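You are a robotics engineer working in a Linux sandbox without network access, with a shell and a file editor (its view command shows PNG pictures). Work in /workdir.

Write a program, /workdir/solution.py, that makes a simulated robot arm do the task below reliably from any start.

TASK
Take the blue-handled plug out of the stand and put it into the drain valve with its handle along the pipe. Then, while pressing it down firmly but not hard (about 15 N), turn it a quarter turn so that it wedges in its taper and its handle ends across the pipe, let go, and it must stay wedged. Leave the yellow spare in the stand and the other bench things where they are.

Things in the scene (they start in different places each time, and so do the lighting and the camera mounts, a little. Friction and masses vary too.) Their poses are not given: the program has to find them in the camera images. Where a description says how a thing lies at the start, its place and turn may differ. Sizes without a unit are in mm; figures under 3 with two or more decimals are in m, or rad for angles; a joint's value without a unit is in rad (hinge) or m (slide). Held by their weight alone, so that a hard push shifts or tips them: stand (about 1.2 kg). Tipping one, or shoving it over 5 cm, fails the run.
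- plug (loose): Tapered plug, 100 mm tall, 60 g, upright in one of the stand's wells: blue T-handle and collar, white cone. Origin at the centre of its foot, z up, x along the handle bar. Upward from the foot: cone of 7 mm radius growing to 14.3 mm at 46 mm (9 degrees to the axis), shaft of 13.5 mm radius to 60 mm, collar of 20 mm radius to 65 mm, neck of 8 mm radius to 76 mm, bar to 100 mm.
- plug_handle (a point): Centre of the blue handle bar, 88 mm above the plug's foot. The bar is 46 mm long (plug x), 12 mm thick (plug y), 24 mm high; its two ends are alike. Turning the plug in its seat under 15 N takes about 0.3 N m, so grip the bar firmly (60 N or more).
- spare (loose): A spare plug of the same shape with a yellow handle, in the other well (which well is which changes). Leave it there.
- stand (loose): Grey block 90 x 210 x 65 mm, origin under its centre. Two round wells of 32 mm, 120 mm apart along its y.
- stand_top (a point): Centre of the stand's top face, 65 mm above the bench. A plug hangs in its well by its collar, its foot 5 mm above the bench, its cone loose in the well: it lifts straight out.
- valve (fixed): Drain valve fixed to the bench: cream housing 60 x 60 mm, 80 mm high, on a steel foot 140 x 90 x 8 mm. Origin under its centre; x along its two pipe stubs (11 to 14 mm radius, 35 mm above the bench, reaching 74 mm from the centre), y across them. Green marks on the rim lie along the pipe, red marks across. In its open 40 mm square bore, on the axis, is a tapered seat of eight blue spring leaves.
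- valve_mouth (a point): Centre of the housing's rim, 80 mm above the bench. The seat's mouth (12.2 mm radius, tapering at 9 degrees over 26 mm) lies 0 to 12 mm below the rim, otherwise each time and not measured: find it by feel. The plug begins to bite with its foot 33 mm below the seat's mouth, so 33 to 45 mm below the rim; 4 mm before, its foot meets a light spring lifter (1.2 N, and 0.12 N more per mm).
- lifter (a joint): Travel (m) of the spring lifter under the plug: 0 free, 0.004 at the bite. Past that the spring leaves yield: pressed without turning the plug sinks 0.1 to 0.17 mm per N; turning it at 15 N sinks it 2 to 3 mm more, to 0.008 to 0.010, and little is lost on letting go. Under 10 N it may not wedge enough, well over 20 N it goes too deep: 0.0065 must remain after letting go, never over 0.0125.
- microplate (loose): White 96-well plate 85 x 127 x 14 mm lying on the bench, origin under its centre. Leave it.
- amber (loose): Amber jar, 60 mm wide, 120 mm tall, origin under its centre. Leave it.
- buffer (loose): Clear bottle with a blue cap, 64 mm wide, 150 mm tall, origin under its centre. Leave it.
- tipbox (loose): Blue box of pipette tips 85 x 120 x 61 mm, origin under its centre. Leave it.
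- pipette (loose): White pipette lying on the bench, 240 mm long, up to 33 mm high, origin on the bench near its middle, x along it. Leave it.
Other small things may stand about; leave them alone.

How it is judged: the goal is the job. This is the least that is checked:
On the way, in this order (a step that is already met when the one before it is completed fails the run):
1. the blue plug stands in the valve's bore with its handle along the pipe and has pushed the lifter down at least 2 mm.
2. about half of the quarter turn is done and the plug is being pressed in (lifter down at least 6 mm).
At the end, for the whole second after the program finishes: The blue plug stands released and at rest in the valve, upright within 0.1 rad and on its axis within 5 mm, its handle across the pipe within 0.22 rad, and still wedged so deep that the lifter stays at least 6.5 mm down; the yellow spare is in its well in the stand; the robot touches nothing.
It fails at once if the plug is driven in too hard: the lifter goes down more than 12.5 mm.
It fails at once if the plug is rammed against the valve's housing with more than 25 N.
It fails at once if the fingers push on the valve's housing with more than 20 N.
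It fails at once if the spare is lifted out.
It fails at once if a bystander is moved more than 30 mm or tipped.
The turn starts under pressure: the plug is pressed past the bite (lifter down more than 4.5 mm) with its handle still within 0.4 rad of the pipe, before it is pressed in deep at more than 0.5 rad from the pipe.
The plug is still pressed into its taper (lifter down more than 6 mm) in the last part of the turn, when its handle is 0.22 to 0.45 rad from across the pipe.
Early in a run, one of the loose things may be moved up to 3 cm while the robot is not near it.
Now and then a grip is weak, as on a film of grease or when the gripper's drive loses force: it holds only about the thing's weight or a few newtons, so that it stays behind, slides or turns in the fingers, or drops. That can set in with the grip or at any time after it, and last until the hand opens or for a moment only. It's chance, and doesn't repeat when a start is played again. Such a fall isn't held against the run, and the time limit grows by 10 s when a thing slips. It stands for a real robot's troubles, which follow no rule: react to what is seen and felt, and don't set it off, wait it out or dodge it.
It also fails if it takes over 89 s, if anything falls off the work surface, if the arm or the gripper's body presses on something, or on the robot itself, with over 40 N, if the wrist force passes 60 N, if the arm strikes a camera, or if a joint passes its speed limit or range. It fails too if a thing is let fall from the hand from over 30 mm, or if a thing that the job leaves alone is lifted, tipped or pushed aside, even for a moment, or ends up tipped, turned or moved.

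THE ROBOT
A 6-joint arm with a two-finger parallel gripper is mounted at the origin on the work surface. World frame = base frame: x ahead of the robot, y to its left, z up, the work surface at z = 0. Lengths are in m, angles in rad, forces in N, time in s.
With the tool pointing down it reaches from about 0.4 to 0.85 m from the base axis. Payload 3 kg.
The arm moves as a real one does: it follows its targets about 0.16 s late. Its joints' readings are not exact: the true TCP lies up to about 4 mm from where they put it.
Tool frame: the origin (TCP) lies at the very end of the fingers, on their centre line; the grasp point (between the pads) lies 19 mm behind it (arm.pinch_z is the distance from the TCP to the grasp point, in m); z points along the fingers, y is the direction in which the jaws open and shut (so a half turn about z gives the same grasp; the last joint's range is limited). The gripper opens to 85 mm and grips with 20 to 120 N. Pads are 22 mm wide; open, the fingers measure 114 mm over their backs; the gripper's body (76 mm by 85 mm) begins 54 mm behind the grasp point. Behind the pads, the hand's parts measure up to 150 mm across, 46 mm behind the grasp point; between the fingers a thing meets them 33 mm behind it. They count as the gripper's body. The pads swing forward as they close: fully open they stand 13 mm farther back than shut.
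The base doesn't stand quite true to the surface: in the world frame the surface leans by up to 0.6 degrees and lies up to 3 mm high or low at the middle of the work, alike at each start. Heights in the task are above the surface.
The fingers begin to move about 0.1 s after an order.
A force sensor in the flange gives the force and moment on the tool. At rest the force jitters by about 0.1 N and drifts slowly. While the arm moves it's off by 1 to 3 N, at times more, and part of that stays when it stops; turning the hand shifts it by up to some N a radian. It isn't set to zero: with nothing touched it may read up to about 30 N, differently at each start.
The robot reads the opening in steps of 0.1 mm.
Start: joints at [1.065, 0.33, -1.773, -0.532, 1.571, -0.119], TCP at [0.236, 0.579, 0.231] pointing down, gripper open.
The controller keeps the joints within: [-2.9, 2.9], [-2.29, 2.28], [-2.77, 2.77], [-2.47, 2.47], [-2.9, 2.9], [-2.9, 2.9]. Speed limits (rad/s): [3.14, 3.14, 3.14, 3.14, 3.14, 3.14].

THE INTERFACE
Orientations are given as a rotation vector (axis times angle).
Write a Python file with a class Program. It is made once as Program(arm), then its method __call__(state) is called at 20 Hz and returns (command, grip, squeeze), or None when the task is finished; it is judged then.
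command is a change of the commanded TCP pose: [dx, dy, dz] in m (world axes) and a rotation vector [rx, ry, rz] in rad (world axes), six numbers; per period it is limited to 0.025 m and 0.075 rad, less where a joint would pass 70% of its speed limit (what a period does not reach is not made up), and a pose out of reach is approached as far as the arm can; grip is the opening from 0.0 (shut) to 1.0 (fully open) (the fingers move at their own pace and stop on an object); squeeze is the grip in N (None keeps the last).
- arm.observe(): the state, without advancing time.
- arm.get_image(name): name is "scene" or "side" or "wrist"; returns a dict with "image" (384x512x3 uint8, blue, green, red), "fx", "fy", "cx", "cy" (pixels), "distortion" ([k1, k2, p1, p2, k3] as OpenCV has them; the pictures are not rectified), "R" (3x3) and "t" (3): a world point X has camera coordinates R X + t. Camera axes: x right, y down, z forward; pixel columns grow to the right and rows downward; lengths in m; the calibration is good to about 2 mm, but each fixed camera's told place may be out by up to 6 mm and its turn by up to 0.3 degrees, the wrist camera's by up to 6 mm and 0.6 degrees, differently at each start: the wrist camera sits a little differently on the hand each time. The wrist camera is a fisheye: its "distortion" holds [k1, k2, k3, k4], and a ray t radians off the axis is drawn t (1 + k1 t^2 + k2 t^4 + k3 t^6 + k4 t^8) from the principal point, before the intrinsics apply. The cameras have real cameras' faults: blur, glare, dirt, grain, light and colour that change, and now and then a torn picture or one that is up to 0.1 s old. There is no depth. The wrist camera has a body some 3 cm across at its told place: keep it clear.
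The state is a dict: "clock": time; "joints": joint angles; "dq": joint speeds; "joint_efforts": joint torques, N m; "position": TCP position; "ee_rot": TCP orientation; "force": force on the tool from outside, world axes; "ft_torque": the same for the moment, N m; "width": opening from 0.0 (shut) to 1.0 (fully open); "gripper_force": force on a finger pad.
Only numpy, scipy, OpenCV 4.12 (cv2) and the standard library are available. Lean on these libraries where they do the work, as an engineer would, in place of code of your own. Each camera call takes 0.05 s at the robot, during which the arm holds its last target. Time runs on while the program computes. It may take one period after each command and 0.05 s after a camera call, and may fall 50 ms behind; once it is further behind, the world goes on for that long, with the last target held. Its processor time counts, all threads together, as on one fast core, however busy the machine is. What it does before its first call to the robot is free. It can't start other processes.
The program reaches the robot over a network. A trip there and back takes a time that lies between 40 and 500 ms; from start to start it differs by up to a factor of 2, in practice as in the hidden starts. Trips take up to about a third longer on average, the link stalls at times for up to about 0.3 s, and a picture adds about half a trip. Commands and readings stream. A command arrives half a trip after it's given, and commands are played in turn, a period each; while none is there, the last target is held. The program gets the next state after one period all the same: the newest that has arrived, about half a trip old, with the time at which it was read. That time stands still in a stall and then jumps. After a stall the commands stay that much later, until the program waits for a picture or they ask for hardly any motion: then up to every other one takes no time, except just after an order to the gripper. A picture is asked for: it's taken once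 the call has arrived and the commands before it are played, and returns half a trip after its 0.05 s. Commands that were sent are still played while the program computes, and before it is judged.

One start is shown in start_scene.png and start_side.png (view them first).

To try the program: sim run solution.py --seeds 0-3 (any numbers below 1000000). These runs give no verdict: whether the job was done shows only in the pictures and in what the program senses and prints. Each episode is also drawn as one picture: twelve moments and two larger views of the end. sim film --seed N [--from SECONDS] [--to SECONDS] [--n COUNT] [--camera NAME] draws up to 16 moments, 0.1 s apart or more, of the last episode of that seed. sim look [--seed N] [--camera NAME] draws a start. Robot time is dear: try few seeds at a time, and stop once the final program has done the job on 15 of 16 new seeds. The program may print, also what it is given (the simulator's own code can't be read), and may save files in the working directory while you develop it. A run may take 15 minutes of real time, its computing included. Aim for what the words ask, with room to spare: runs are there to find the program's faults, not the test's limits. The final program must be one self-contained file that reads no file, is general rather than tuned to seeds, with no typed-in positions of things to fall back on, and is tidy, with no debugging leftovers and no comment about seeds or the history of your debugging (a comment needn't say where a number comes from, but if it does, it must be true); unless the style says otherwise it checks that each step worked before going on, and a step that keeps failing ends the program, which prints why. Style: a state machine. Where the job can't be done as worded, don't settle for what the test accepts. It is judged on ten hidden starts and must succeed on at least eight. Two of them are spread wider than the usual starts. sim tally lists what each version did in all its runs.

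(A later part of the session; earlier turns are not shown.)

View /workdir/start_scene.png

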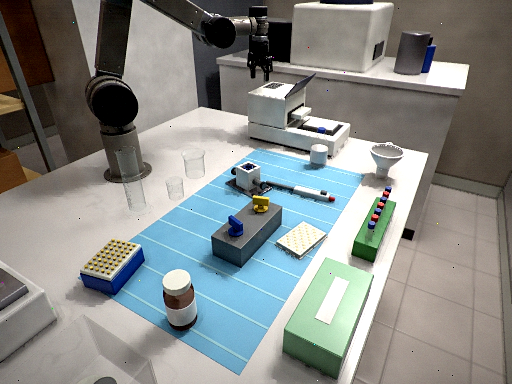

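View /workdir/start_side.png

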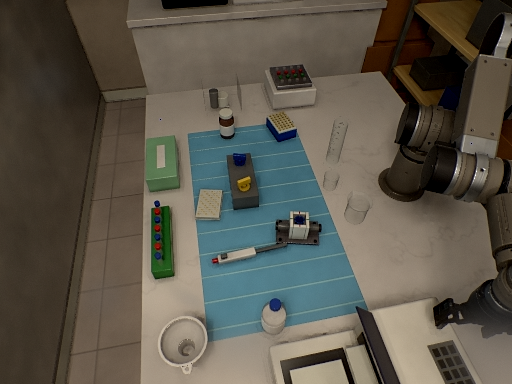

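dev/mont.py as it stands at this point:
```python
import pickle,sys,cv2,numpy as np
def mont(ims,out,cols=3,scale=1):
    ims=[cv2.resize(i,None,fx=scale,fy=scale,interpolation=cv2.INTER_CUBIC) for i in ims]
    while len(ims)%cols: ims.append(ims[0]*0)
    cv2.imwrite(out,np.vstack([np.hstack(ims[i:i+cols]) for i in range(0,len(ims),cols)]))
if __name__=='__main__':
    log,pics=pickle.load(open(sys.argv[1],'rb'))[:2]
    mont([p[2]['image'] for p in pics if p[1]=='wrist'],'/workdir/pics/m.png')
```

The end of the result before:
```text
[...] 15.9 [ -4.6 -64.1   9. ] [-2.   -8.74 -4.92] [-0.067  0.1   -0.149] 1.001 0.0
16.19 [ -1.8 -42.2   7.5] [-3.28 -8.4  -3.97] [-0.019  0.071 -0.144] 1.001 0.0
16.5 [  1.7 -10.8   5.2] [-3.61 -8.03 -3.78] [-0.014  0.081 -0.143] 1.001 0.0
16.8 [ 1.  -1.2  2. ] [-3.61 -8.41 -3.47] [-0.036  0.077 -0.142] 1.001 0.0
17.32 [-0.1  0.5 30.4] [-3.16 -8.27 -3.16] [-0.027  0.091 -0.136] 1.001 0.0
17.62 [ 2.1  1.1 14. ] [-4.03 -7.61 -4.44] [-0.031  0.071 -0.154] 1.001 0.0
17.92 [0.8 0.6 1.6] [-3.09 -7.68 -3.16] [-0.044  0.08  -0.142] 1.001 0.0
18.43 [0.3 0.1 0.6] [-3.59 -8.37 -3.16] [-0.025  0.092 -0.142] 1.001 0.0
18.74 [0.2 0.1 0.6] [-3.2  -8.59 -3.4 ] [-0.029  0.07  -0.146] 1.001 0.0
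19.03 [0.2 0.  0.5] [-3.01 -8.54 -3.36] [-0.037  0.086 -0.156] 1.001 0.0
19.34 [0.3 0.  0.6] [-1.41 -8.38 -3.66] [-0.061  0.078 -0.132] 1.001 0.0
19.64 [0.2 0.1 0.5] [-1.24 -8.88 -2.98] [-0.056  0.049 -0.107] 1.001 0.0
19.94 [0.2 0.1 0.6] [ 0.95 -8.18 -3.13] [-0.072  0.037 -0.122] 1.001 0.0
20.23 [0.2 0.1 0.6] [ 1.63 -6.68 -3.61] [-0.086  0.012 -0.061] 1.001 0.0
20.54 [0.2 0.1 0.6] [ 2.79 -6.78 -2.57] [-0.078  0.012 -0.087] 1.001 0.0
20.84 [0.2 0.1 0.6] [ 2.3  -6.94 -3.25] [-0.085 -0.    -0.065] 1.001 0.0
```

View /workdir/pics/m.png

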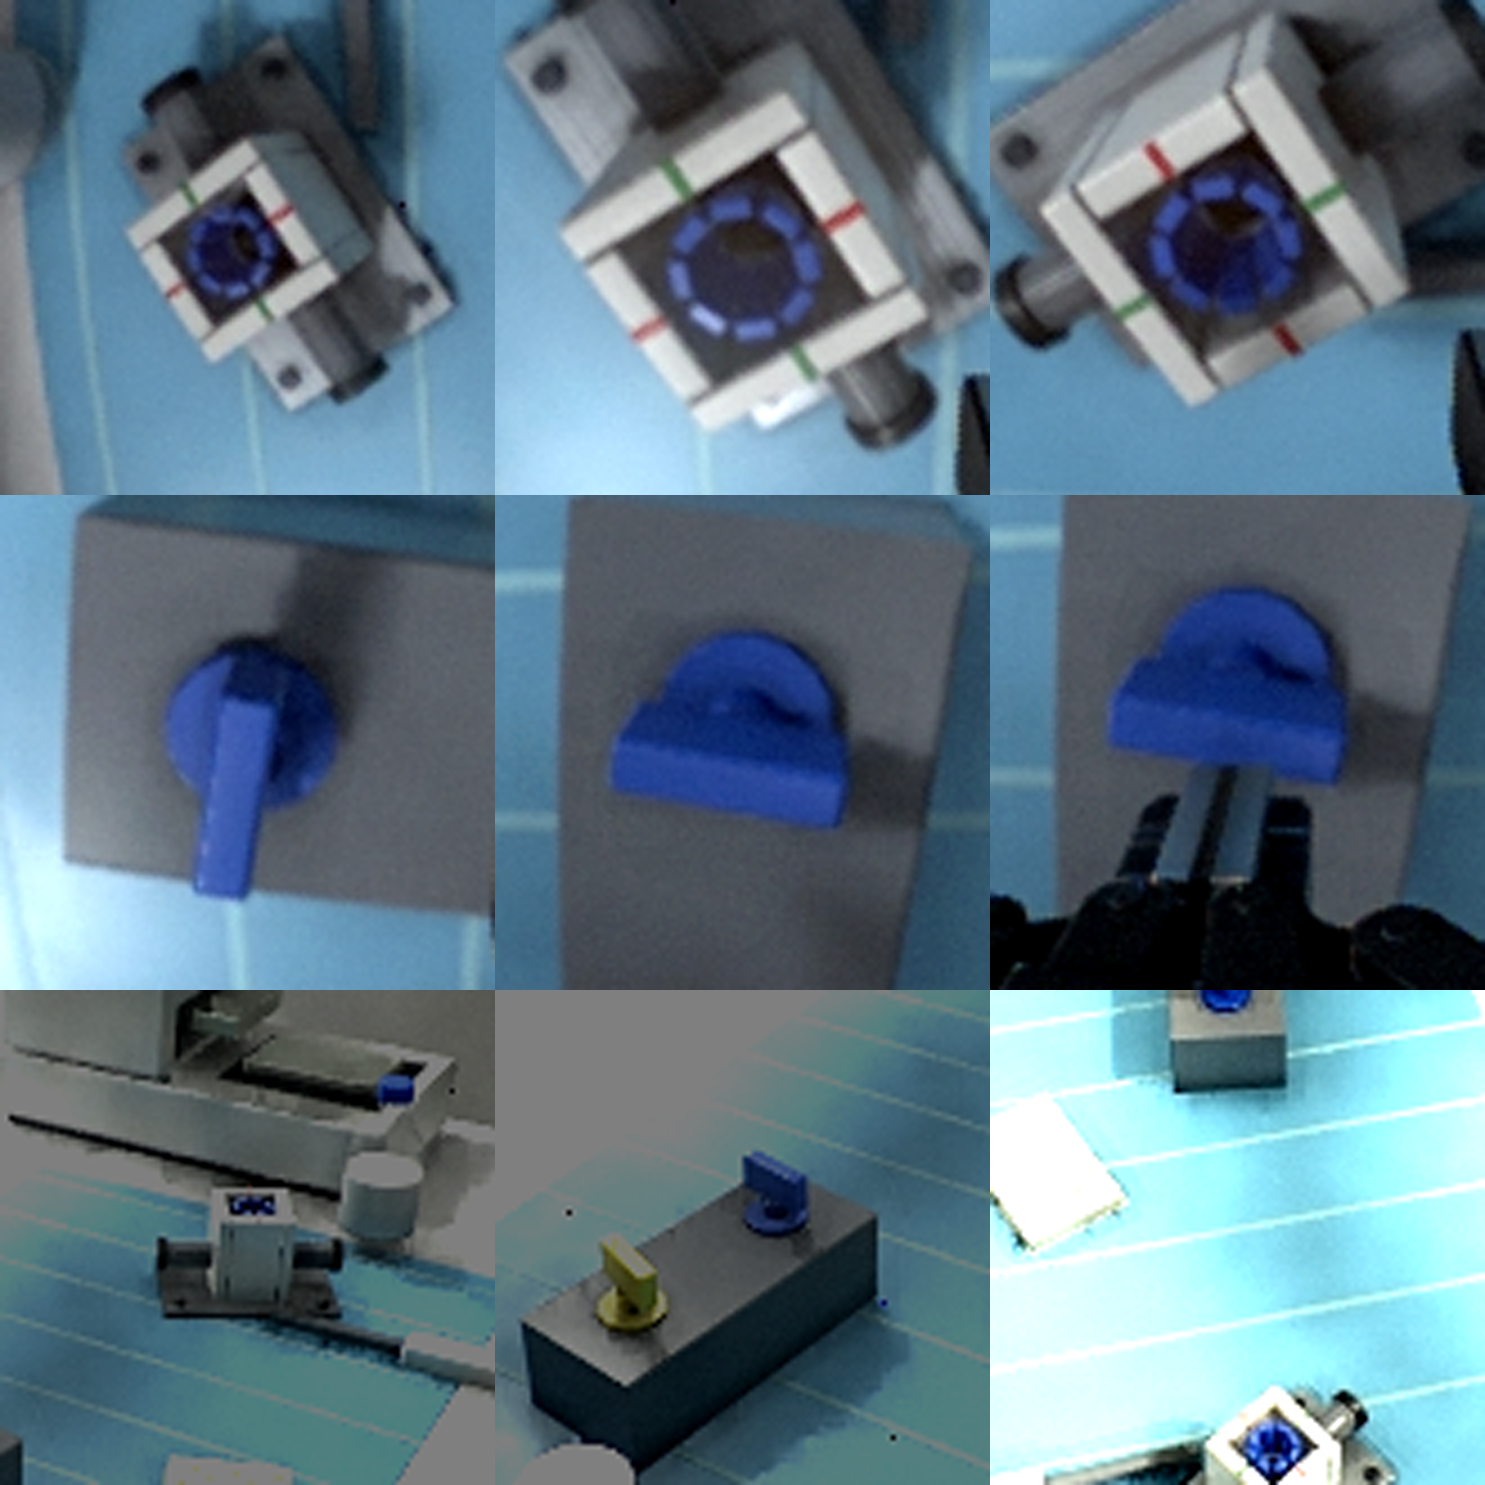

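```bash
cd /workdir; cat > dev/chk.py <<'E'
import pickle,sys,cv2,numpy as np,glob
from scipy.spatial.transform import Rotation as Rot
from mont import mont
np.set_printoptions(precision=4,suppress=True,linewidth=150)
log,pics=pickle.load(open(glob.glob('/workdir/data/e1_*')[0],'rb'))
ims=[]
for tag,c,im,st,p,r in pics:
    if c!='wrist': continue
    Rt=Rot.from_rotvec(st['ee_rot']).as_matrix()
    print(tag,st['clock'],Rt.T@(-im['R'].T@im['t']-st['position']),Rot.from_matrix(Rt.T@im['R'].T).as_rotvec(),(st['position']-p)*1e3, (Rot.from_rotvec(st['ee_rot'])*Rot.from_rotvec(r).inv()).as_rotvec())
    f=cv2.GaussianBlur(im['image'].astype(np.float32),(0,0),.7)
    b,g,r=cv2.split(f)
    bl=(b-np.maximum(g,r))/(b+g+12)
    ims.append(cv2.applyColorMap(np.clip(bl*500,0,255).astype(np.uint8),cv2.COLORMAP_TURBO))
mont(ims,'/workdir/pics/m.png')
w=[p[2]['image'] for p in pics if p[1]=='wrist']
print(w[3][195:235:2,215:250:3].reshape(20,-1)[8])
E
cd dev; python3 chk.py
```

View /workdir/pics/m.png

```text
ov1 3.975 [ 0.077   0.0172 -0.1434] [-0.2428 -0.2444  1.557 ] [0.1332 0.3105 0.5531] [ 0.0003 -0.001  -0.0001]
ov2 6.6833 [ 0.0771  0.0172 -0.144 ] [-0.2418 -0.2425  1.5574] [0.4177 0.1173 0.8457] [-0.0008 -0.0023 -0.0001]
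plug 7.9 [ 0.0772  0.0172 -0.1437] [-0.2427 -0.2442  1.5571] [0.4501 0.0602 0.8636] [-0.0004 -0.0013 -0.0001]
plug 9.025 [ 0.077   0.0172 -0.1435] [-0.2427 -0.2444  1.5571] [0.2454 0.0877 0.6443] [-0.0004 -0.0012 -0.0002]
plug 12.1417 [ 0.0775  0.0172 -0.1434] [-0.2428 -0.2443  1.5562] [ 0.1057 -0.4287  0.5911] [-0.0004 -0.0011 -0.0008]
shut 13.55 [ 0.077   0.0172 -0.1434] [-0.2427 -0.2445  1.5571] [-0.4497 -0.0475 -0.0859] [ 0.0018  0.0012 -0.001 ]
valve 17.0667 [ 0.0771  0.0175 -0.1437] [-0.2424 -0.2442  1.5573] [0.2283 0.3188 0.8698] [ 0.0017 -0.0009 -0.0002]
valve 18.1917 [ 0.0771  0.0171 -0.1436] [-0.2423 -0.245   1.5569] [0.4025 0.1358 0.7713] [-0.0006 -0.0015 -0.0001]
valve 21.3167 [ 0.077   0.0172 -0.1434] [-0.2428 -0.2444  1.5572] [0.2514 0.0541 0.5619] [-0.0006 -0.0015  0.0002]
[83 43 30 76 38 25 82 40 27 89 46 32 89 45 30 87 43 27 65 27 13 31  8  1 28  7  0 36 12  4 42 16  7 32 21 19]
```

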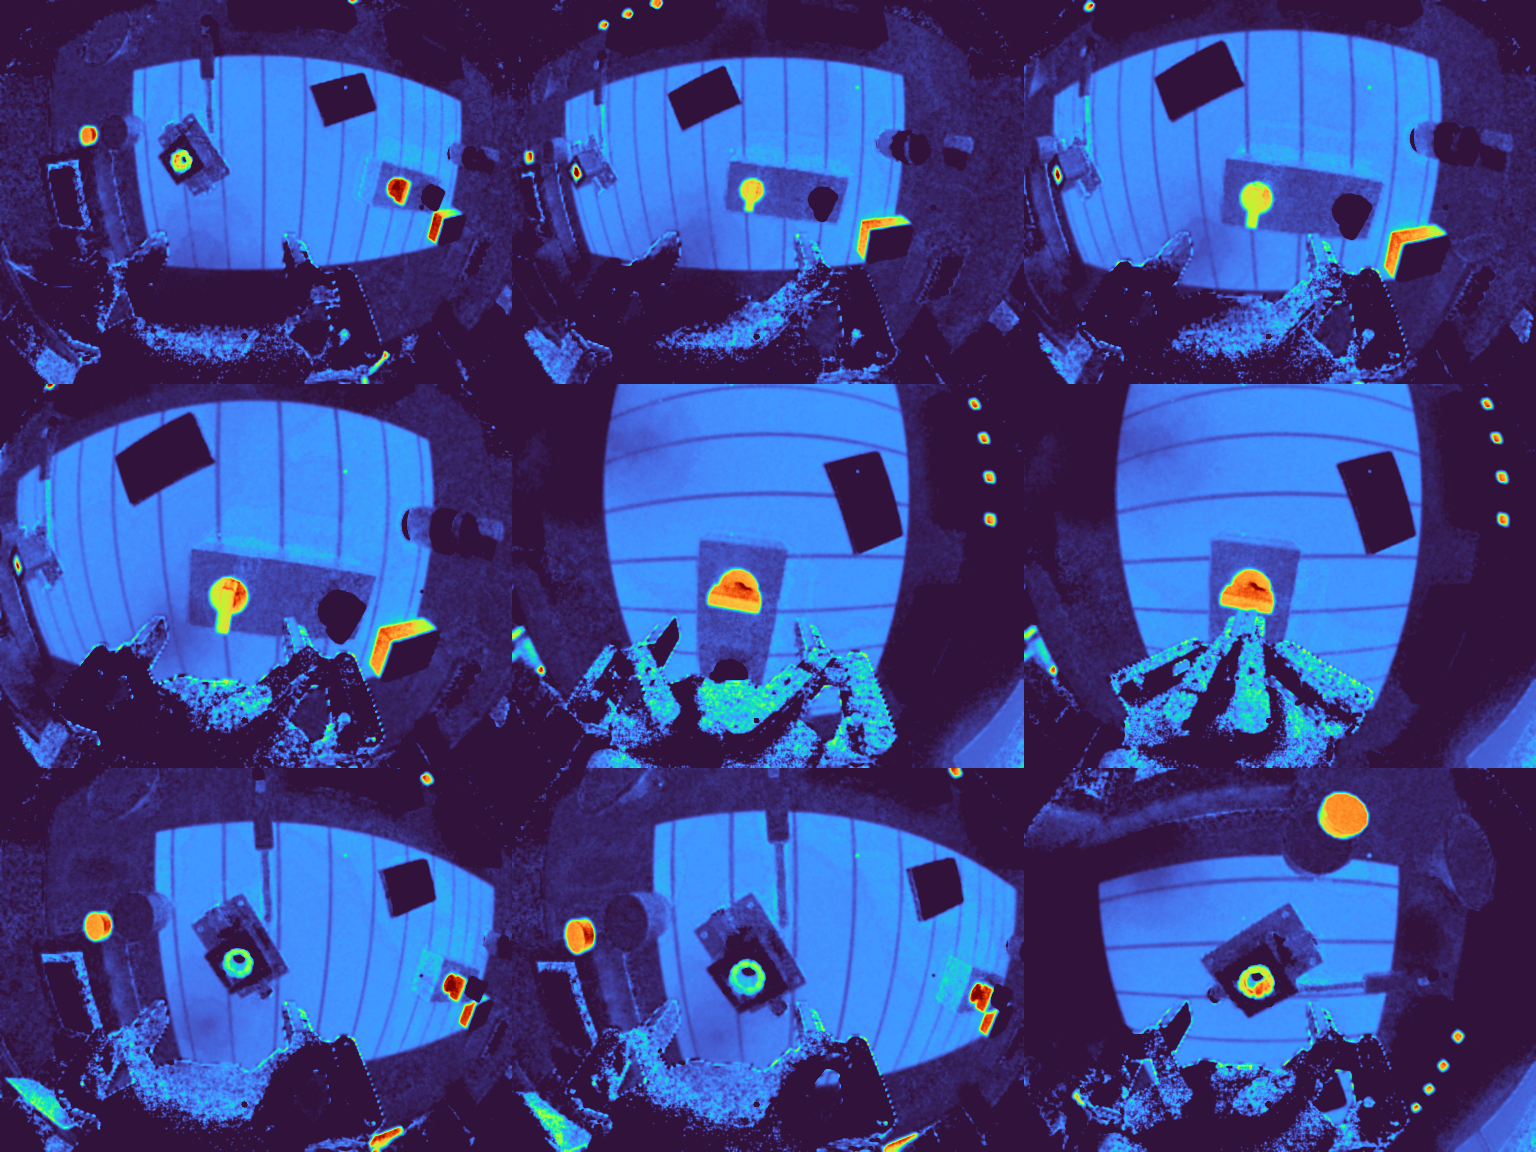

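```bash
cd /workdir; cat > dev/vis.py <<'E'
import cv2
import numpy as np
from scipy.optimize import least_squares
from scipy.spatial.transform import Rotation as Rot

cv2.setNumThreads(1)

# ---------------------------------------------------------------- geometry (m)
RIM_Z = 0.080                  # valve rim above the bench
RIM_OUT, RIM_IN = 0.030, 0.020  # half widths of the housing and its bore
MARKS = np.array([[0.025, 0, 0], [-0.025, 0, 0], [0, 0.025, 0], [0, -0.025, 0]])  # green, red
FOOT_IN_STAND = 0.005          # plug's foot above the bench while it hangs in its well
WELL_SPACING = 0.120
BLUE_Z = 0.080                 # middle of the plug's blue parts above its foot


def cylinder(radius, z0, z1, n):
    a = np.linspace(0, 2 * np.pi, n, endpoint=False)
    return np.array([[radius * np.cos(t), radius * np.sin(t), z] for z in (z0, z1) for t in a])


BLUE_PARTS = (cylinder(0.020, 0.060, 0.065, 28), cylinder(0.008, 0.065, 0.076, 12),
              np.array([[x, y, z] for x in (-0.023, 0.023) for y in (-0.006, 0.006)
                        for z in (0.076, 0.100)]))


def wrap(angle, period=2 * np.pi):
    return (angle + period / 2) % period - period / 2


def turned(yaw):
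    return Rot.from_rotvec([0, 0, yaw])


# ---------------------------------------------------------------- vision
class View:
    """A wrist picture. `fix` (rotation vector, shift) corrects the camera's told mounting."""

    def __init__(self, picture, fix):
        self.image = cv2.medianBlur(picture["image"], 1).astype(np.float32)
        self.K = np.array([[picture["fx"], 0, picture["cx"]],
                           [0, picture["fy"], picture["cy"]], [0, 0, 1.0]])
        self.D = np.array(picture["distortion"], float)
        self.told = np.array(picture["R"], float), np.array(picture["t"], float)
        self.correct(fix)

    def correct(self, fix):
        turn = cv2.Rodrigues(np.array(fix[:3], float))[0]
        self.R, self.t = turn @ self.told[0], turn @ self.told[1] + fix[3:]
        self.origin = -self.R.T @ self.t

    def flat(self, points):
        """World points in pinhole coordinates (x/z, y/z)."""
        c = points @ self.R.T + self.t
        return c[:, :2] / np.maximum(c[:, 2:], 1e-3)

    def pixels(self, points):
        return cv2.fisheye.distortPoints(self.flat(points)[None], self.K, self.D)[0]

    def rays(self, pixels):
        return cv2.fisheye.undistortPoints(np.array(pixels, float)[None], self.K, self.D)[0]

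    def on_plane(self, pixels, z):
        rays = self.rays(pixels)
        d = np.c_[rays, np.ones(len(rays))] @ self.R
        return self.origin + d * (z - self.origin[2]) / np.minimum(d[:, 2:], -1e-3)

    def plan(self, centre, yaw, half, step):
        """The horizontal square about `centre` as seen from above, and its axis' coordinates."""
        axis = np.arange(-round(half / step), round(half / step) + 1) * step
        x, y = np.meshgrid(axis, axis)
        points = centre + turned(yaw).apply(np.c_[x.ravel(), y.ravel(), np.zeros(x.size)])
        grid = self.pixels(points).reshape(*x.shape, 2).astype(np.float32)
        return cv2.remap(self.image, grid, None, cv2.INTER_LINEAR), axis

    def colour(self, name):
        """How purely blue or yellow each pixel is, whatever its brightness."""
        b, g, r = cv2.split(cv2.GaussianBlur(self.image, (0, 0), 0.7))
        if name == "blue":
            return (b - np.maximum(g, r)) / (b + g + 12)
        return (np.minimum(g, r) - b) / (b + np.maximum(g, r) + 12)

    def blobs(self, name, level, z):
        """(world centre on the plane z, area across the line of sight) of coloured patches."""
        mask = cv2.morphologyEx((self.colour(name) > level).astype(np.uint8), cv2.MORPH_OPEN,
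                                np.ones((3, 3), np.uint8))
        _, _, stats, centres = cv2.connectedComponentsWithStats(mask)
        if len(centres) < 2:
            return []
        points = self.on_plane(centres[1:], z)
        scale = np.linalg.norm(points - self.origin, axis=1) / self.K[0, 0]
        return list(zip(points, stats[1:, cv2.CC_STAT_AREA] * scale ** 2))


def search_valve(view, centre, half, step=0.002):
    """Best match of the rim (bright frame, dark bore, green and red marks): score, place, yaw."""
    plan, axis = view.plan(centre, 0.0, half, step)
    logs = np.log(cv2.GaussianBlur(plan, (0, 0), 0.6) + 8)
    light, redness = (logs[..., 1] + logs[..., 2]) / 2, logs[..., 2] - logs[..., 1]
    k = np.arange(-round(0.044 / step), round(0.044 / step) + 1) * step
    x, y = np.meshgrid(k, k)

    def mean(image, region):
        return cv2.filter2D(image, -1, (region / region.sum()).astype(np.float32))

    best = (0.0, None, None)
    for yaw in np.arange(0, np.pi / 2, np.pi / 24):
        u = np.abs(x * np.cos(yaw) + y * np.sin(yaw))
        v = np.abs(y * np.cos(yaw) - x * np.sin(yaw))
        ring = np.maximum(u, v)
        rim = (ring > RIM_IN + 0.001) & (ring < RIM_OUT - 0.001)
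        level = mean(light, rim)
        spread = np.sqrt(np.maximum(mean(light ** 2, rim) - level ** 2, 0))
        frame = np.maximum(level - mean(light, ring < RIM_IN - 0.001) - spread, 0)
        marks = mean(redness, rim & (u < 0.002)) - mean(redness, rim & (v < 0.002))
        score = frame * np.abs(marks)
        i, j = np.unravel_index(score.argmax(), score.shape)
        if score[i, j] > best[0]:
            best = (score[i, j], centre + [axis[j], axis[i], 0], yaw + np.pi / 2 * (marks[i, j] < 0))
    return best


def find_marks(view, centre, yaw):
    """Rays to the four rim marks of a valve that is about at (centre, yaw), or None."""
    plan, axis = view.plan(centre, yaw, 0.036, 0.0005)
    x, y = np.meshgrid(axis, axis)
    ring = np.maximum(np.abs(x), np.abs(y))
    cream = np.median(plan[(ring > RIM_IN + 0.002) & (ring < RIM_OUT - 0.002)], axis=0)
    b, g, r = cv2.split(cv2.GaussianBlur(plan / (cream + 1), (0, 0), 1.5))
    green, red = g - np.maximum(r, b), r - np.maximum(g, b)
    found = []
    for mark, tint in zip(MARKS, (green, green, red, red)):
        tint = tint * (np.hypot(x - mark[0], y - mark[1]) < 0.009)
        if tint.max() < 0.04:
            return None
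        weight = np.maximum(tint - 0.45 * tint.max(), 0)
        found.append([np.average(x, weights=weight), np.average(y, weights=weight), 0])
    found = np.array(found)
    if np.linalg.norm(found[:2].mean(0) - found[2:].mean(0)) > 0.002:
        return None
    return view.flat(centre + turned(yaw).apply(found))


def fit_valve(sightings, centre, yaw):
    """Valve pose and camera correction that explain all (view, mark rays) together."""
    def residuals(p):
        marks = p[:3] + turned(p[3]).apply(MARKS)
        out = [[(p[2] - RIM_Z) / 0.005], p[4:7] / 0.005, p[7:] / 0.003]
        for view, rays in sightings:
            view.correct(p[4:])
            out.append((view.flat(marks) - rays).ravel() / 0.0015)
        return np.concatenate(out)

    fit = least_squares(residuals, np.r_[centre, yaw, np.zeros(6)], loss="soft_l1", f_scale=2, x_scale=0.01)
    misfit = np.sqrt(np.mean(residuals(fit.x)[7:] ** 2))
    return fit.x[:3], fit.x[3], fit.x[4:], misfit


def search_plug(view):
    """Foot of the blue plug in the stand: a blue patch of its size, a well away from a yellow one."""
    def patches(name, level):
        return [p for p, area in view.blobs(name, level, FOOT_IN_STAND + BLUE_Z)
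                if 0.0007 < area < 0.0028 and np.linalg.norm(p - view.origin) < 0.55]

    pairs = [(abs(np.linalg.norm(blue - yellow) - WELL_SPACING), blue)
             for blue in patches("blue", 0.27) for yellow in patches("yellow", 0.25)]
    error, blue = min(pairs, key=lambda pair: pair[0], default=(np.inf, None))
    return blue - [0, 0, BLUE_Z] if error < 0.018 else None


def blue_outline(view, middle, reach):
    """Rays along the outline of the largest blue patch within `reach` of a world point, or None."""
    zoom = 3
    blue = view.colour("blue")
    radius = reach * view.K[0, 0] / np.linalg.norm(middle - view.origin)
    pixel = view.pixels(middle[None])[0]
    x0, y0 = np.maximum(pixel - radius, 0).astype(int)
    x1, y1 = np.maximum(pixel + radius, 0).astype(int)
    crop = blue[y0:y1, x0:x1]
    if (crop > 0.25).sum() < 60:
        return None
    level = 0.65 * np.median(crop[crop > 0.25])
    mask = cv2.resize(crop, None, fx=zoom, fy=zoom, interpolation=cv2.INTER_CUBIC) > level
    contours, _ = cv2.findContours(mask.astype(np.uint8), cv2.RETR_EXTERNAL, cv2.CHAIN_APPROX_NONE)
    outline = max(contours, key=cv2.contourArea)[::4, 0]
    return view.rays((outline + 0.5) / zoom - 0.5 + [x0, y0])


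def outline_gap(view, rays, foot, attitude):
    """Signed distances (m) of outline rays from the silhouette of the plug's blue parts."""
    gaps = []
    for part in BLUE_PARTS:
        hull = cv2.convexHull(view.flat(foot + part @ attitude.T).astype(np.float32))[:, 0].astype(float)
        edge = np.roll(hull, -1, axis=0) - hull
        normal = edge[:, ::-1] * [1, -1] / (np.linalg.norm(edge, axis=1, keepdims=True) + 1e-12)
        gaps.append((rays @ normal.T - (hull * normal).sum(1)).max(1))
    return np.min(gaps, axis=0) * np.linalg.norm(foot + BLUE_Z * attitude[:, 2] - view.origin)


def fit_plug(sightings, foot, height_doubt):
    """Foot and handle yaw of an upright plug from (view, outline rays), and the misfit (m)."""
    def gaps(p):
        attitude = turned(p[3]).as_matrix()
        return np.concatenate([outline_gap(v, rays, p[:3], attitude) for v, rays in sightings]) - p[4]

    def residuals(p):
        return np.r_[gaps(p) / 0.0005, 4 * (p[2] - foot[2]) / height_doubt, 4 * p[4] / 0.0005]

    view, rays = sightings[-1]
    middle = view.on_plane(cv2.fisheye.distortPoints(rays.mean(0)[None, None], view.K, view.D)[0], foot[2] + BLUE_Z)[0]
    starts = [np.r_[middle[:2], foot[2], yaw, 0] for yaw in np.arange(8) * np.pi / 8]
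    starts.sort(key=lambda p: np.abs(gaps(p)).mean())
    fit = min((least_squares(residuals, p, loss="soft_l1", x_scale=[1e-3, 1e-3, 1e-3, 0.05, 1e-3],
                             diff_step=None, ftol=1e-3, max_nfev=25) for p in starts[:3]), key=lambda f: f.cost)
    return fit.x[:3], fit.x[3], np.abs(gaps(fit.x)).mean(), fit.x[4]
E
cat > dev/t1.py <<'E'
import pickle,glob,time
from vis import *
np.set_printoptions(precision=4,suppress=True,linewidth=150)
log,pics=pickle.load(open(glob.glob('/workdir/data/e1_*')[0],'rb'))
V=[View(p[2],np.zeros(6)) for p in pics if p[1]=='wrist']
S=[]
for v in V:
    t=time.time()
    c=v.on_plane([[256,170]],RIM_Z)[0]
    r=search_valve(v,c,.3); t1=time.time()
    print(r,search_plug(v),t1-t,time.time()-t1)
    if r[0]>.05:
        m=find_marks(v,r[1],r[2])
        if m is not None: S.append((v,m)); R=r; print('  ',fit_valve([(v,m)],r[1],r[2]))
t=time.time();c,y,fix,mis=fit_valve(S,R[1],R[2]);print(len(S),c,y,fix,mis,time.time()-t)
P=[]
for v in V[1:5]:
    v.correct(fix); f=search_plug(v) if not P else f
    o=blue_outline(v,f+[0,0,BLUE_Z],.05); P.append((v,o));t=time.time()
    print(len(o),fit_plug([(v,o)],f,.005),time.time()-t)
t=time.time();print(fit_plug(P,f,.005),time.time()-t)
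E
cd dev; python3 t1.py
```

```text
(np.float32(0.30227253), array([0.5736, 0.3003, 0.08  ]), np.float64(0.5235987755982988)) [ 0.5286 -0.0926  0.005 ] 2.0124809741973877 0.03180050849914551
   (array([0.5734, 0.3029, 0.0761]), np.float64(0.5433979988412746), array([-0.0001,  0.0006,  0.0002,  0.    , -0.0004,  0.0013]), np.float64(0.35758675836111287))
(np.float32(0.055679552), array([ 0.4127, -0.3023,  0.08  ]), np.float64(0.0)) [ 0.4489 -0.3192  0.005 ] 1.9730563163757324 0.021058320999145508
(np.float32(0.047704525), array([ 0.4723, -0.3327,  0.08  ]), np.float64(1.7016960206944713)) [ 0.525  -0.0969  0.005 ] 1.9889166355133057 0.019861936569213867
(np.float32(0.060633533), array([ 0.5316, -0.0999,  0.08  ]), np.float64(2.8797932657906435)) [ 0.5272 -0.0978  0.005 ] 1.8554139137268066 0.01970839500427246
(np.float32(0.06333845), array([ 0.5193, -0.1016,  0.08  ]), np.float64(2.748893571891069)) None 1.836930274963379 0.012622594833374023
(np.float32(0.03270245), array([ 0.5266, -0.0955,  0.08  ]), np.float64(1.1780972450961724)) None 1.929046630859375 0.014567852020263672
(np.float32(0.28109214), array([0.5761, 0.2995, 0.08  ]), np.float64(0.5235987755982988)) None 1.9279992580413818 0.020293474197387695
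   (array([0.5752, 0.2992, 0.0789]), np.float64(0.5521388735853814), array([ 0.0004, -0.0001, -0.    ,  0.    , -0.0001,  0.0004]), np.float64(0.5162554674223876))
(np.float32(0.27464873), array([0.5758, 0.2983, 0.08  ]), np.float64(0.5235987755982988)) [ 0.5307 -0.0914  0.005 ] 1.9336974620819092 0.026013851165771484
   (array([0.5759, 0.2989, 0.0803]), np.float64(0.5489089321571148), array([ 0.0001, -0.0002, -0.0001, -0.    ,  0.    , -0.0001]), np.float64(0.414100580095785))
(np.float32(0.41164118), array([0.5754, 0.2884, 0.08  ]), np.float64(0.5235987755982988)) None 2.1664822101593018 0.017810344696044922
   (array([0.5762, 0.2891, 0.0811]), np.float64(0.5502180221477205), array([ 0.0003, -0.0023, -0.0007,  0.    ,  0.0001, -0.0004]), np.float64(1.1479607518585317))
4 [0.5809 0.2936 0.0796] 0.5385557402913873 [-0.003  -0.0046 -0.0117 -0.0045  0.0042  0.0012] 0.9065257869279101 0.04425311088562012
62 (array([ 0.5265, -0.1014, -0.0003]), np.float64(2.9341358516085765), np.float64(0.00032108740113861414), np.float64(-0.00028043947519473437)) 0.0953366756439209
87 (array([ 0.5269, -0.1009,  0.0008]), np.float64(2.930730796132041), np.float64(0.0002303769908248267), np.float64(-0.00017604399233774975)) 0.11631536483764648
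106 (array([ 0.5276, -0.1009,  0.0026]), np.float64(-0.17746061381011038), np.float64(0.0002996999982748119), np.float64(-0.0003608188269875302)) 0.0900719165802002
110 (array([ 0.5275, -0.102 , -0.0004]), np.float64(-0.10543791921009357), np.float64(0.000563166955415663), np.float64(-7.219850640994885e-05)) 0.08554935455322266
(array([ 0.5274, -0.1012,  0.0018]), np.float64(2.8989891366992064), np.float64(0.00041097601203705784), np.float64(-0.00031635784548020746)) 0.4338240623474121
```

```bash
cd /workdir; cat >> dev/mont.py <<'E'
def overlay(v,rays,foot,att,parts,z=6,h=42):
    c=v.pixels((foot+att[:,2]*.08)[None])[0].astype(int); x0,y0=np.maximum(c-h,0)
    im=np.zeros((2*h,2*h,3),np.float32); cr=v.image[y0:y0+2*h,x0:x0+2*h]; im[:cr.shape[0],:cr.shape[1]]=cr
    im=cv2.resize(np.clip(im*200/np.percentile(im,98),0,255).astype(np.uint8),None,fx=z,fy=z,interpolation=cv2.INTER_CUBIC)
    T=lambda p:((p-[x0,y0]+.5)*z-.5).round().astype(np.int32)
    for p in parts: cv2.polylines(im,[cv2.convexHull(T(v.pixels(foot+p@att.T)))],True,(0,255,255),1)
    if rays is not None:
        for q in T(cv2.fisheye.distortPoints(rays[None],v.K,v.D)[0]): cv2.circle(im,tuple(map(int,q)),1,(0,0,255),-1)
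    return im
E
cat >> dev/t1.py <<'E'
from mont import *
ims=[]
for v,o in P:
    r=fit_plug([(v,o)],f,.005); ims.append(overlay(v,o,r[0],turned(r[1]).as_matrix(),BLUE_PARTS))
mont(ims,'/workdir/pics/m.png',2)
import cProfile
cProfile.run('search_valve(v,c,.3)',sort='tottime')
E
cd dev; python3 t1.py | grep -A14 'function calls'
```

View /workdir/pics/m.png

```text
         516 function calls in 2.263 seconds

   Ordered by: internal time

   ncalls  tottime  percall  cumtime  percall filename:lineno(function)
       60    2.216    0.037    2.216    0.037 {filter2D}
        1    0.016    0.016    2.262    2.262 vis.py:95(search_valve)
        1    0.007    0.007    0.023    0.023 vis.py:68(plan)
        1    0.006    0.006    0.006    0.006 vis.py:52(flat)
        1    0.004    0.004    0.004    0.004 {distortPoints}
        1    0.003    0.003    0.003    0.003 {remap}
       60    0.002    0.000    2.221    0.037 vis.py:103(mean)
       60    0.002    0.000    0.002    0.000 {method 'reduce' of 'numpy.ufunc' objects}
        1    0.002    0.002    0.002    0.002 _index_tricks_impl.py:344(__getitem__)
        1    0.001    0.001    2.263    2.263 <string>:1(<module>)
```

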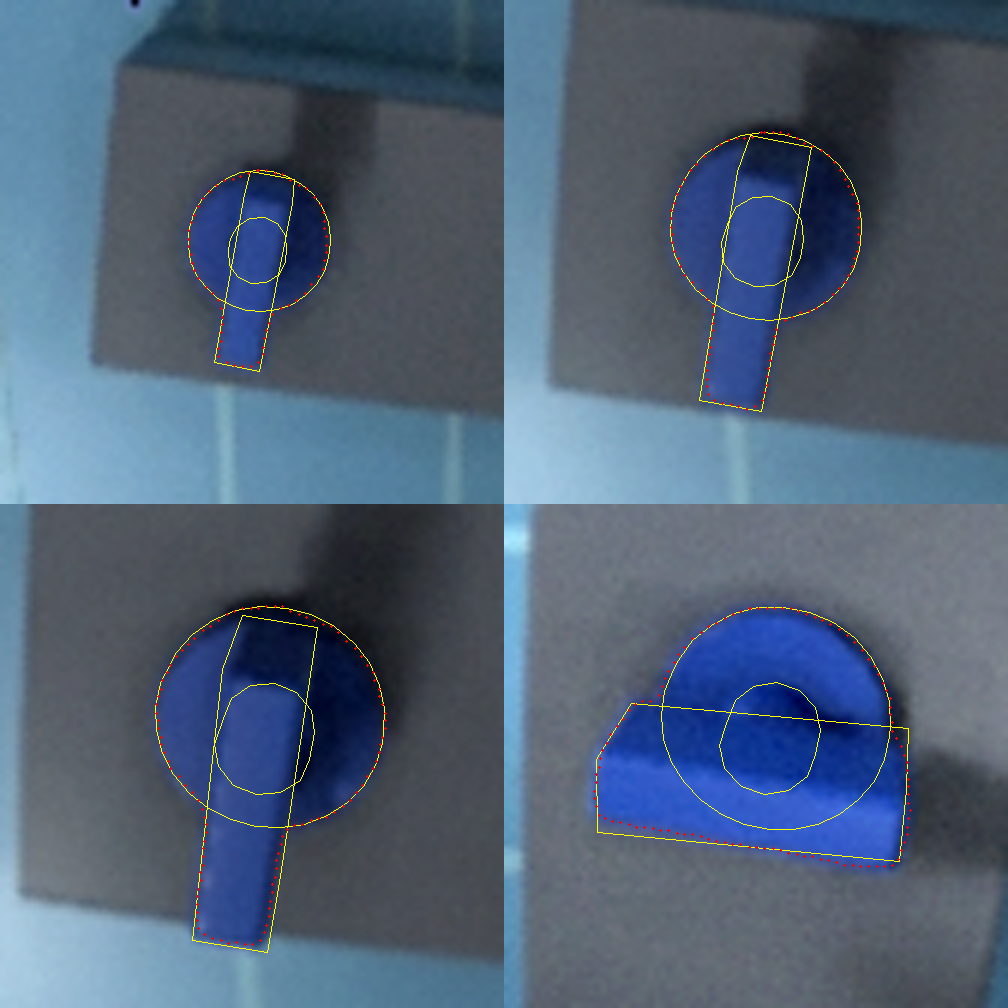

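```bash
cd /workdir; python3 - <<'E'
s=open('dev/vis.py').read()
s=s.replace('''        hull = cv2.convexHull(view.flat(foot + part @ attitude.T).astype(np.float32))[:, 0].astype(float)
''','''        corners = view.flat(foot + part @ attitude.T)
        hull = corners[cv2.convexHull(corners.astype(np.float32), returnPoints=False)[:, 0]]
''')
s=s.replace('''        return cv2.filter2D(image, -1, (region / region.sum()).astype(np.float32))''','''        return fftconvolve(image, (region / region.sum()).astype(np.float32), "same")''')
s=s.replace('from scipy.spatial','from scipy.signal import fftconvolve\nfrom scipy.spatial')
s=s.replace('cv2.medianBlur(picture["image"], 1).astype','picture["image"].astype').replace('diff_step=None, ','')
open('dev/vis.py','w').write(s)
E
cd dev; python3 t1.py | head -24
cat > e2_body.py <<'E'
class Program(Base):
    name='e2'
    def look(s,tag):
        yield from s.wait(.45); s.pic(tag); return View(s.pics[-1][2],s.fix)
    def script(s):
        s.fix=np.zeros(6)
        yield from s.move(s.p+[0,0,.05],s.r)
        yield from s.move([.55,.12,.28],down(0.2),v=.4)
        v=yield from s.look('ov')
        sc,c,y=search_valve(v,v.on_plane([[256,170]],RIM_Z)[0],.3); f=search_plug(v); print(sc,c,y,f)
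        yield from s.move([.55,-.12,.28],down(-0.2),v=.4)
        v=yield from s.look('ov'); f=search_plug(v); print(f)
        S=[]; az=np.arctan2(c[1],c[0])
        for dy,off,tilt in ((-1.57,-.05,0),(0,0,.35),(0,-.05,-.2),(1.57,-.05,0),(1.57,0,0)):
            r=down(az+dy)*Rot.from_rotvec([tilt,0,0])
            yield from s.move(c+r.apply([off,0,-.06]),r,v=.4,w=1.3)
            v=yield from s.look('valve')
            sc,c1,y1=search_valve(v,c,.07,.0015); m=find_marks(v,c1,y+wrap(y1-y,np.pi)); print(sc,c1,y1,m is not None)
            if m is not None: S.append((v,m))
        c,y,s.fix,mis=fit_valve(S,c,y); print('valve',c,y,s.fix,mis)
        yield from s.move(s.p+[0,0,.04],s.r)
        r=down(np.arctan2(f[1],f[0]))
        yield from s.move(f+[0,0,.17]+r.apply([-.06,0,0]),r,v=.4,w=1.3)
        v=yield from s.look('plug'); P=[(v,blue_outline(v,f+[0,0,BLUE_Z],.06))]
        f,py,mis,dil=fit_plug(P,f,.005); print(f,py,mis,dil); py=wrap(py,np.pi)
        s.grip=.55
        yield from s.move(f+[0,0,.125],down(py),w=1.3)
        v=yield from s.look('plug'); P.append((v,blue_outline(v,f+[0,0,BLUE_Z],.05)))
        print(fit_plug(P[1:],f,.005))
        f,py,mis,dil=fit_plug(P,f,.005); print(f,py,mis,dil); py=wrap(py,np.pi)
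        yield from s.move(f+[0,0,.081],down(py),v=.1)
        v=yield from s.look('open')
        s.grip=0; s.sq=80
        yield from s.wait(1.0)
        v=yield from s.look('held'); print('width',s.st['width']*85,s.st['gripper_force'])
        yield from s.move(f+[0,0,.2],down(py),v=.2)
        v=yield from s.look('held')
        y=az+wrap(y-az,np.pi); d=-np.sign(y-az)
        yield from s.move([*c[:2],.2],down(y),w=1.3)
        yield from s.move(c+[0,0,.081+.012],down(y),v=.15)
        v=yield from s.look('held')
        yield from s.move(c+[0,0,.081-.022],down(y),v=.04)
        yield from s.wait(1.0)
        F0=s.st['force'].copy(); print('tare',s.st['clock'])
        while (s.st['force']-F0)[2]<12 and s.p[2]>c[2]+.081-.055: yield s.p-[0,0,.0001],s.r
        def reg(dy):
            F=s.st['force']-F0
            return s.p+np.r_[F[:2]*.00008/20,np.clip((F[2]-15)*.00015,-.002,.002)/20],turned(dy)*s.r
        for i in range(40): yield reg(0)
        v=yield from s.look('pressed'); print('turn',s.st['clock'])
        for i in range(160): yield reg(d*np.pi/2/160)
        for i in range(30): yield reg(0)
        v=yield from s.look('turned')
        s.grip=.5; yield from s.wait(1)
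        v=yield from s.look('released')
        yield from s.move(s.p+[0,0,.05],s.r,v=.1)
        v=yield from s.look('end'); f=c-[0,0,.044]
        print(fit_plug([(v,blue_outline(v,f+[0,0,BLUE_Z],.05))],f,.01),y)
E
cat vis.py base.py e2_body.py > e2.py; cd ..; sim run dev/e2.py --seeds 2; python3 dev/mont.py data/e2_*.pkl
```

View /workdir/pics/m.png

```text
(np.float32(0.30227232), array([0.5736, 0.3003, 0.08  ]), np.float64(0.5235987755982988)) [ 0.5286 -0.0926  0.005 ] 0.5349583625793457 0.02191948890686035
   (array([0.5734, 0.3029, 0.0761]), np.float64(0.5433979988412746), array([-0.0001,  0.0006,  0.0002,  0.    , -0.0004,  0.0013]), np.float64(0.35758675836111287))
(np.float32(0.055680364), array([ 0.4127, -0.3023,  0.08  ]), np.float64(0.0)) [ 0.4489 -0.3192  0.005 ] 0.3219163417816162 0.020134449005126953
(np.float32(0.047703706), array([ 0.4723, -0.3327,  0.08  ]), np.float64(1.7016960206944713)) [ 0.525  -0.0969  0.005 ] 0.18064260482788086 0.02215433120727539
(np.float32(0.0606327), array([ 0.5316, -0.0999,  0.08  ]), np.float64(2.8797932657906435)) [ 0.5272 -0.0978  0.005 ] 0.25165843963623047 0.021594524383544922
(np.float32(0.063336186), array([ 0.5193, -0.1016,  0.08  ]), np.float64(2.748893571891069)) None 0.1950528621673584 0.01549386978149414
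(np.float32(0.03270159), array([ 0.5266, -0.0955,  0.08  ]), np.float64(1.1780972450961724)) None 0.1864910125732422 0.01453089714050293
(np.float32(0.28109452), array([0.5761, 0.2995, 0.08  ]), np.float64(0.5235987755982988)) None 0.239915132522583 0.022076845169067383
   (array([0.5752, 0.2992, 0.0789]), np.float64(0.5521388735853814), array([ 0.0004, -0.0001, -0.    ,  0.    , -0.0001,  0.0004]), np.float64(0.5162554674223876))
(np.float32(0.27464637), array([0.5758, 0.2983, 0.08  ]), np.float64(0.5235987755982988)) [ 0.5307 -0.0914  0.005 ] 0.23170089721679688 0.033806562423706055
   (array([0.5759, 0.2989, 0.0803]), np.float64(0.5489089321571148), array([ 0.0001, -0.0002, -0.0001, -0.    ,  0.    , -0.0001]), np.float64(0.414100580095785))
(np.float32(0.4116392), array([0.5754, 0.2884, 0.08  ]), np.float64(0.5235987755982988)) None 0.25736522674560547 0.013076305389404297
   (array([0.5762, 0.2891, 0.0811]), np.float64(0.5502180221477205), array([ 0.0003, -0.0023, -0.0007,  0.    ,  0.0001, -0.0004]), np.float64(1.1479607518585317))
4 [0.5809 0.2936 0.0796] 0.5385557402913873 [-0.003  -0.0046 -0.0117 -0.0045  0.0042  0.0012] 0.9065257869279101 0.05581188201904297
62 (array([ 0.5274, -0.1014,  0.0023]), np.float64(2.9652530107520256), np.float64(0.00029323018562973626), np.float64(-0.00040524575843003485)) 0.08278870582580566
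87 (array([ 0.5277, -0.1011,  0.003 ]), np.float64(2.9524421044429343), np.float64(0.0002034102689000231), np.float64(-0.00035924773629943146)) 0.10721373558044434
106 (array([ 0.5273, -0.101 ,  0.0021]), np.float64(-0.20470646149602395), np.float64(0.0002539889338401743), np.float64(-0.0002850408720031157)) 0.11722683906555176
110 (array([ 0.5281, -0.1003,  0.0036]), np.float64(-0.1920359460497102), np.float64(0.00029620271713628343), np.float64(-0.0005915334141211413)) 0.13623404502868652
(array([ 0.5276, -0.101 ,  0.0021]), np.float64(-0.19131836779835343), np.float64(0.00032236470784223703), np.float64(-0.00038103141950412484)) 0.4025242328643799
         13176 function calls in 0.268 seconds

   Ordered by: internal time

   ncalls  tottime  percall  cumtime  percall filename:lineno(function)
seed 2: stopped at 15.43 s: the program stopped with an error, or used up its computing time (15.43 s, 0.31 s of it while the program computed)
  peaks (forces smoothed over 0.04 s; joint_speed as a share of its limit): {'wrist_N': 1.47, 'joint_speed': 0.56}
  printed:
    Traceback (most recent call last):
      File "/workdir/dev/e2.py", line 229, in __call__
        try: p,r=next(s.g)
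                 ~~~~^^^^^
      File "/workdir/dev/e2.py", line 266, in script
        r=down(np.arctan2(f[1],f[0]))
                          ~^^^
    TypeError: 'NoneType' object is not subscriptable
    0.13040417 [0.51714541 0.16890954 0.08      ] 2.617993877991494 None
    None
    0.14363708 [0.52164541 0.17790954 0.08      ] 2.617993877991494 True
    0.24960674 [0.51864541 0.17040954 0.08      ] 2.617993877991494 True
    0.23979981 [0.51864541 0.17040954 0.08      ] 2.617993877991494 True
    0.26392114 [0.52614541 0.16590954 0.08      ] 2.617993877991494 True
    0.25075397 [0.52614541 0.16590954 0.08      ] 2.617993877991494 True
    valve [0.52398102 0.17207796 0.08045612] 2.6497252961730227 [-3.74555132e-03  1.80897436e-03 -7.25785928e-03  7.12037603e-05
      5.01428223e-03  7.03407252e-04] 0.7224701779040844
seed 2 drawn, picture: /workdir/pics/film_3_2.png
1 run
Exception ignored on flushing sys.stdout:
BrokenPipeError: [Errno 32] Broken pipe
Traceback (most recent call last):
  File "/workdir/dev/mont.py", line 7, in <module>
    log,pics=pickle.load(open(sys.argv[1],'rb'))[:2]
                         ~~~~^^^^^^^^^^^^^^^^^^
FileNotFoundError: [Errno 2] No such file or directory: 'data/e2_*.pkl'
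```

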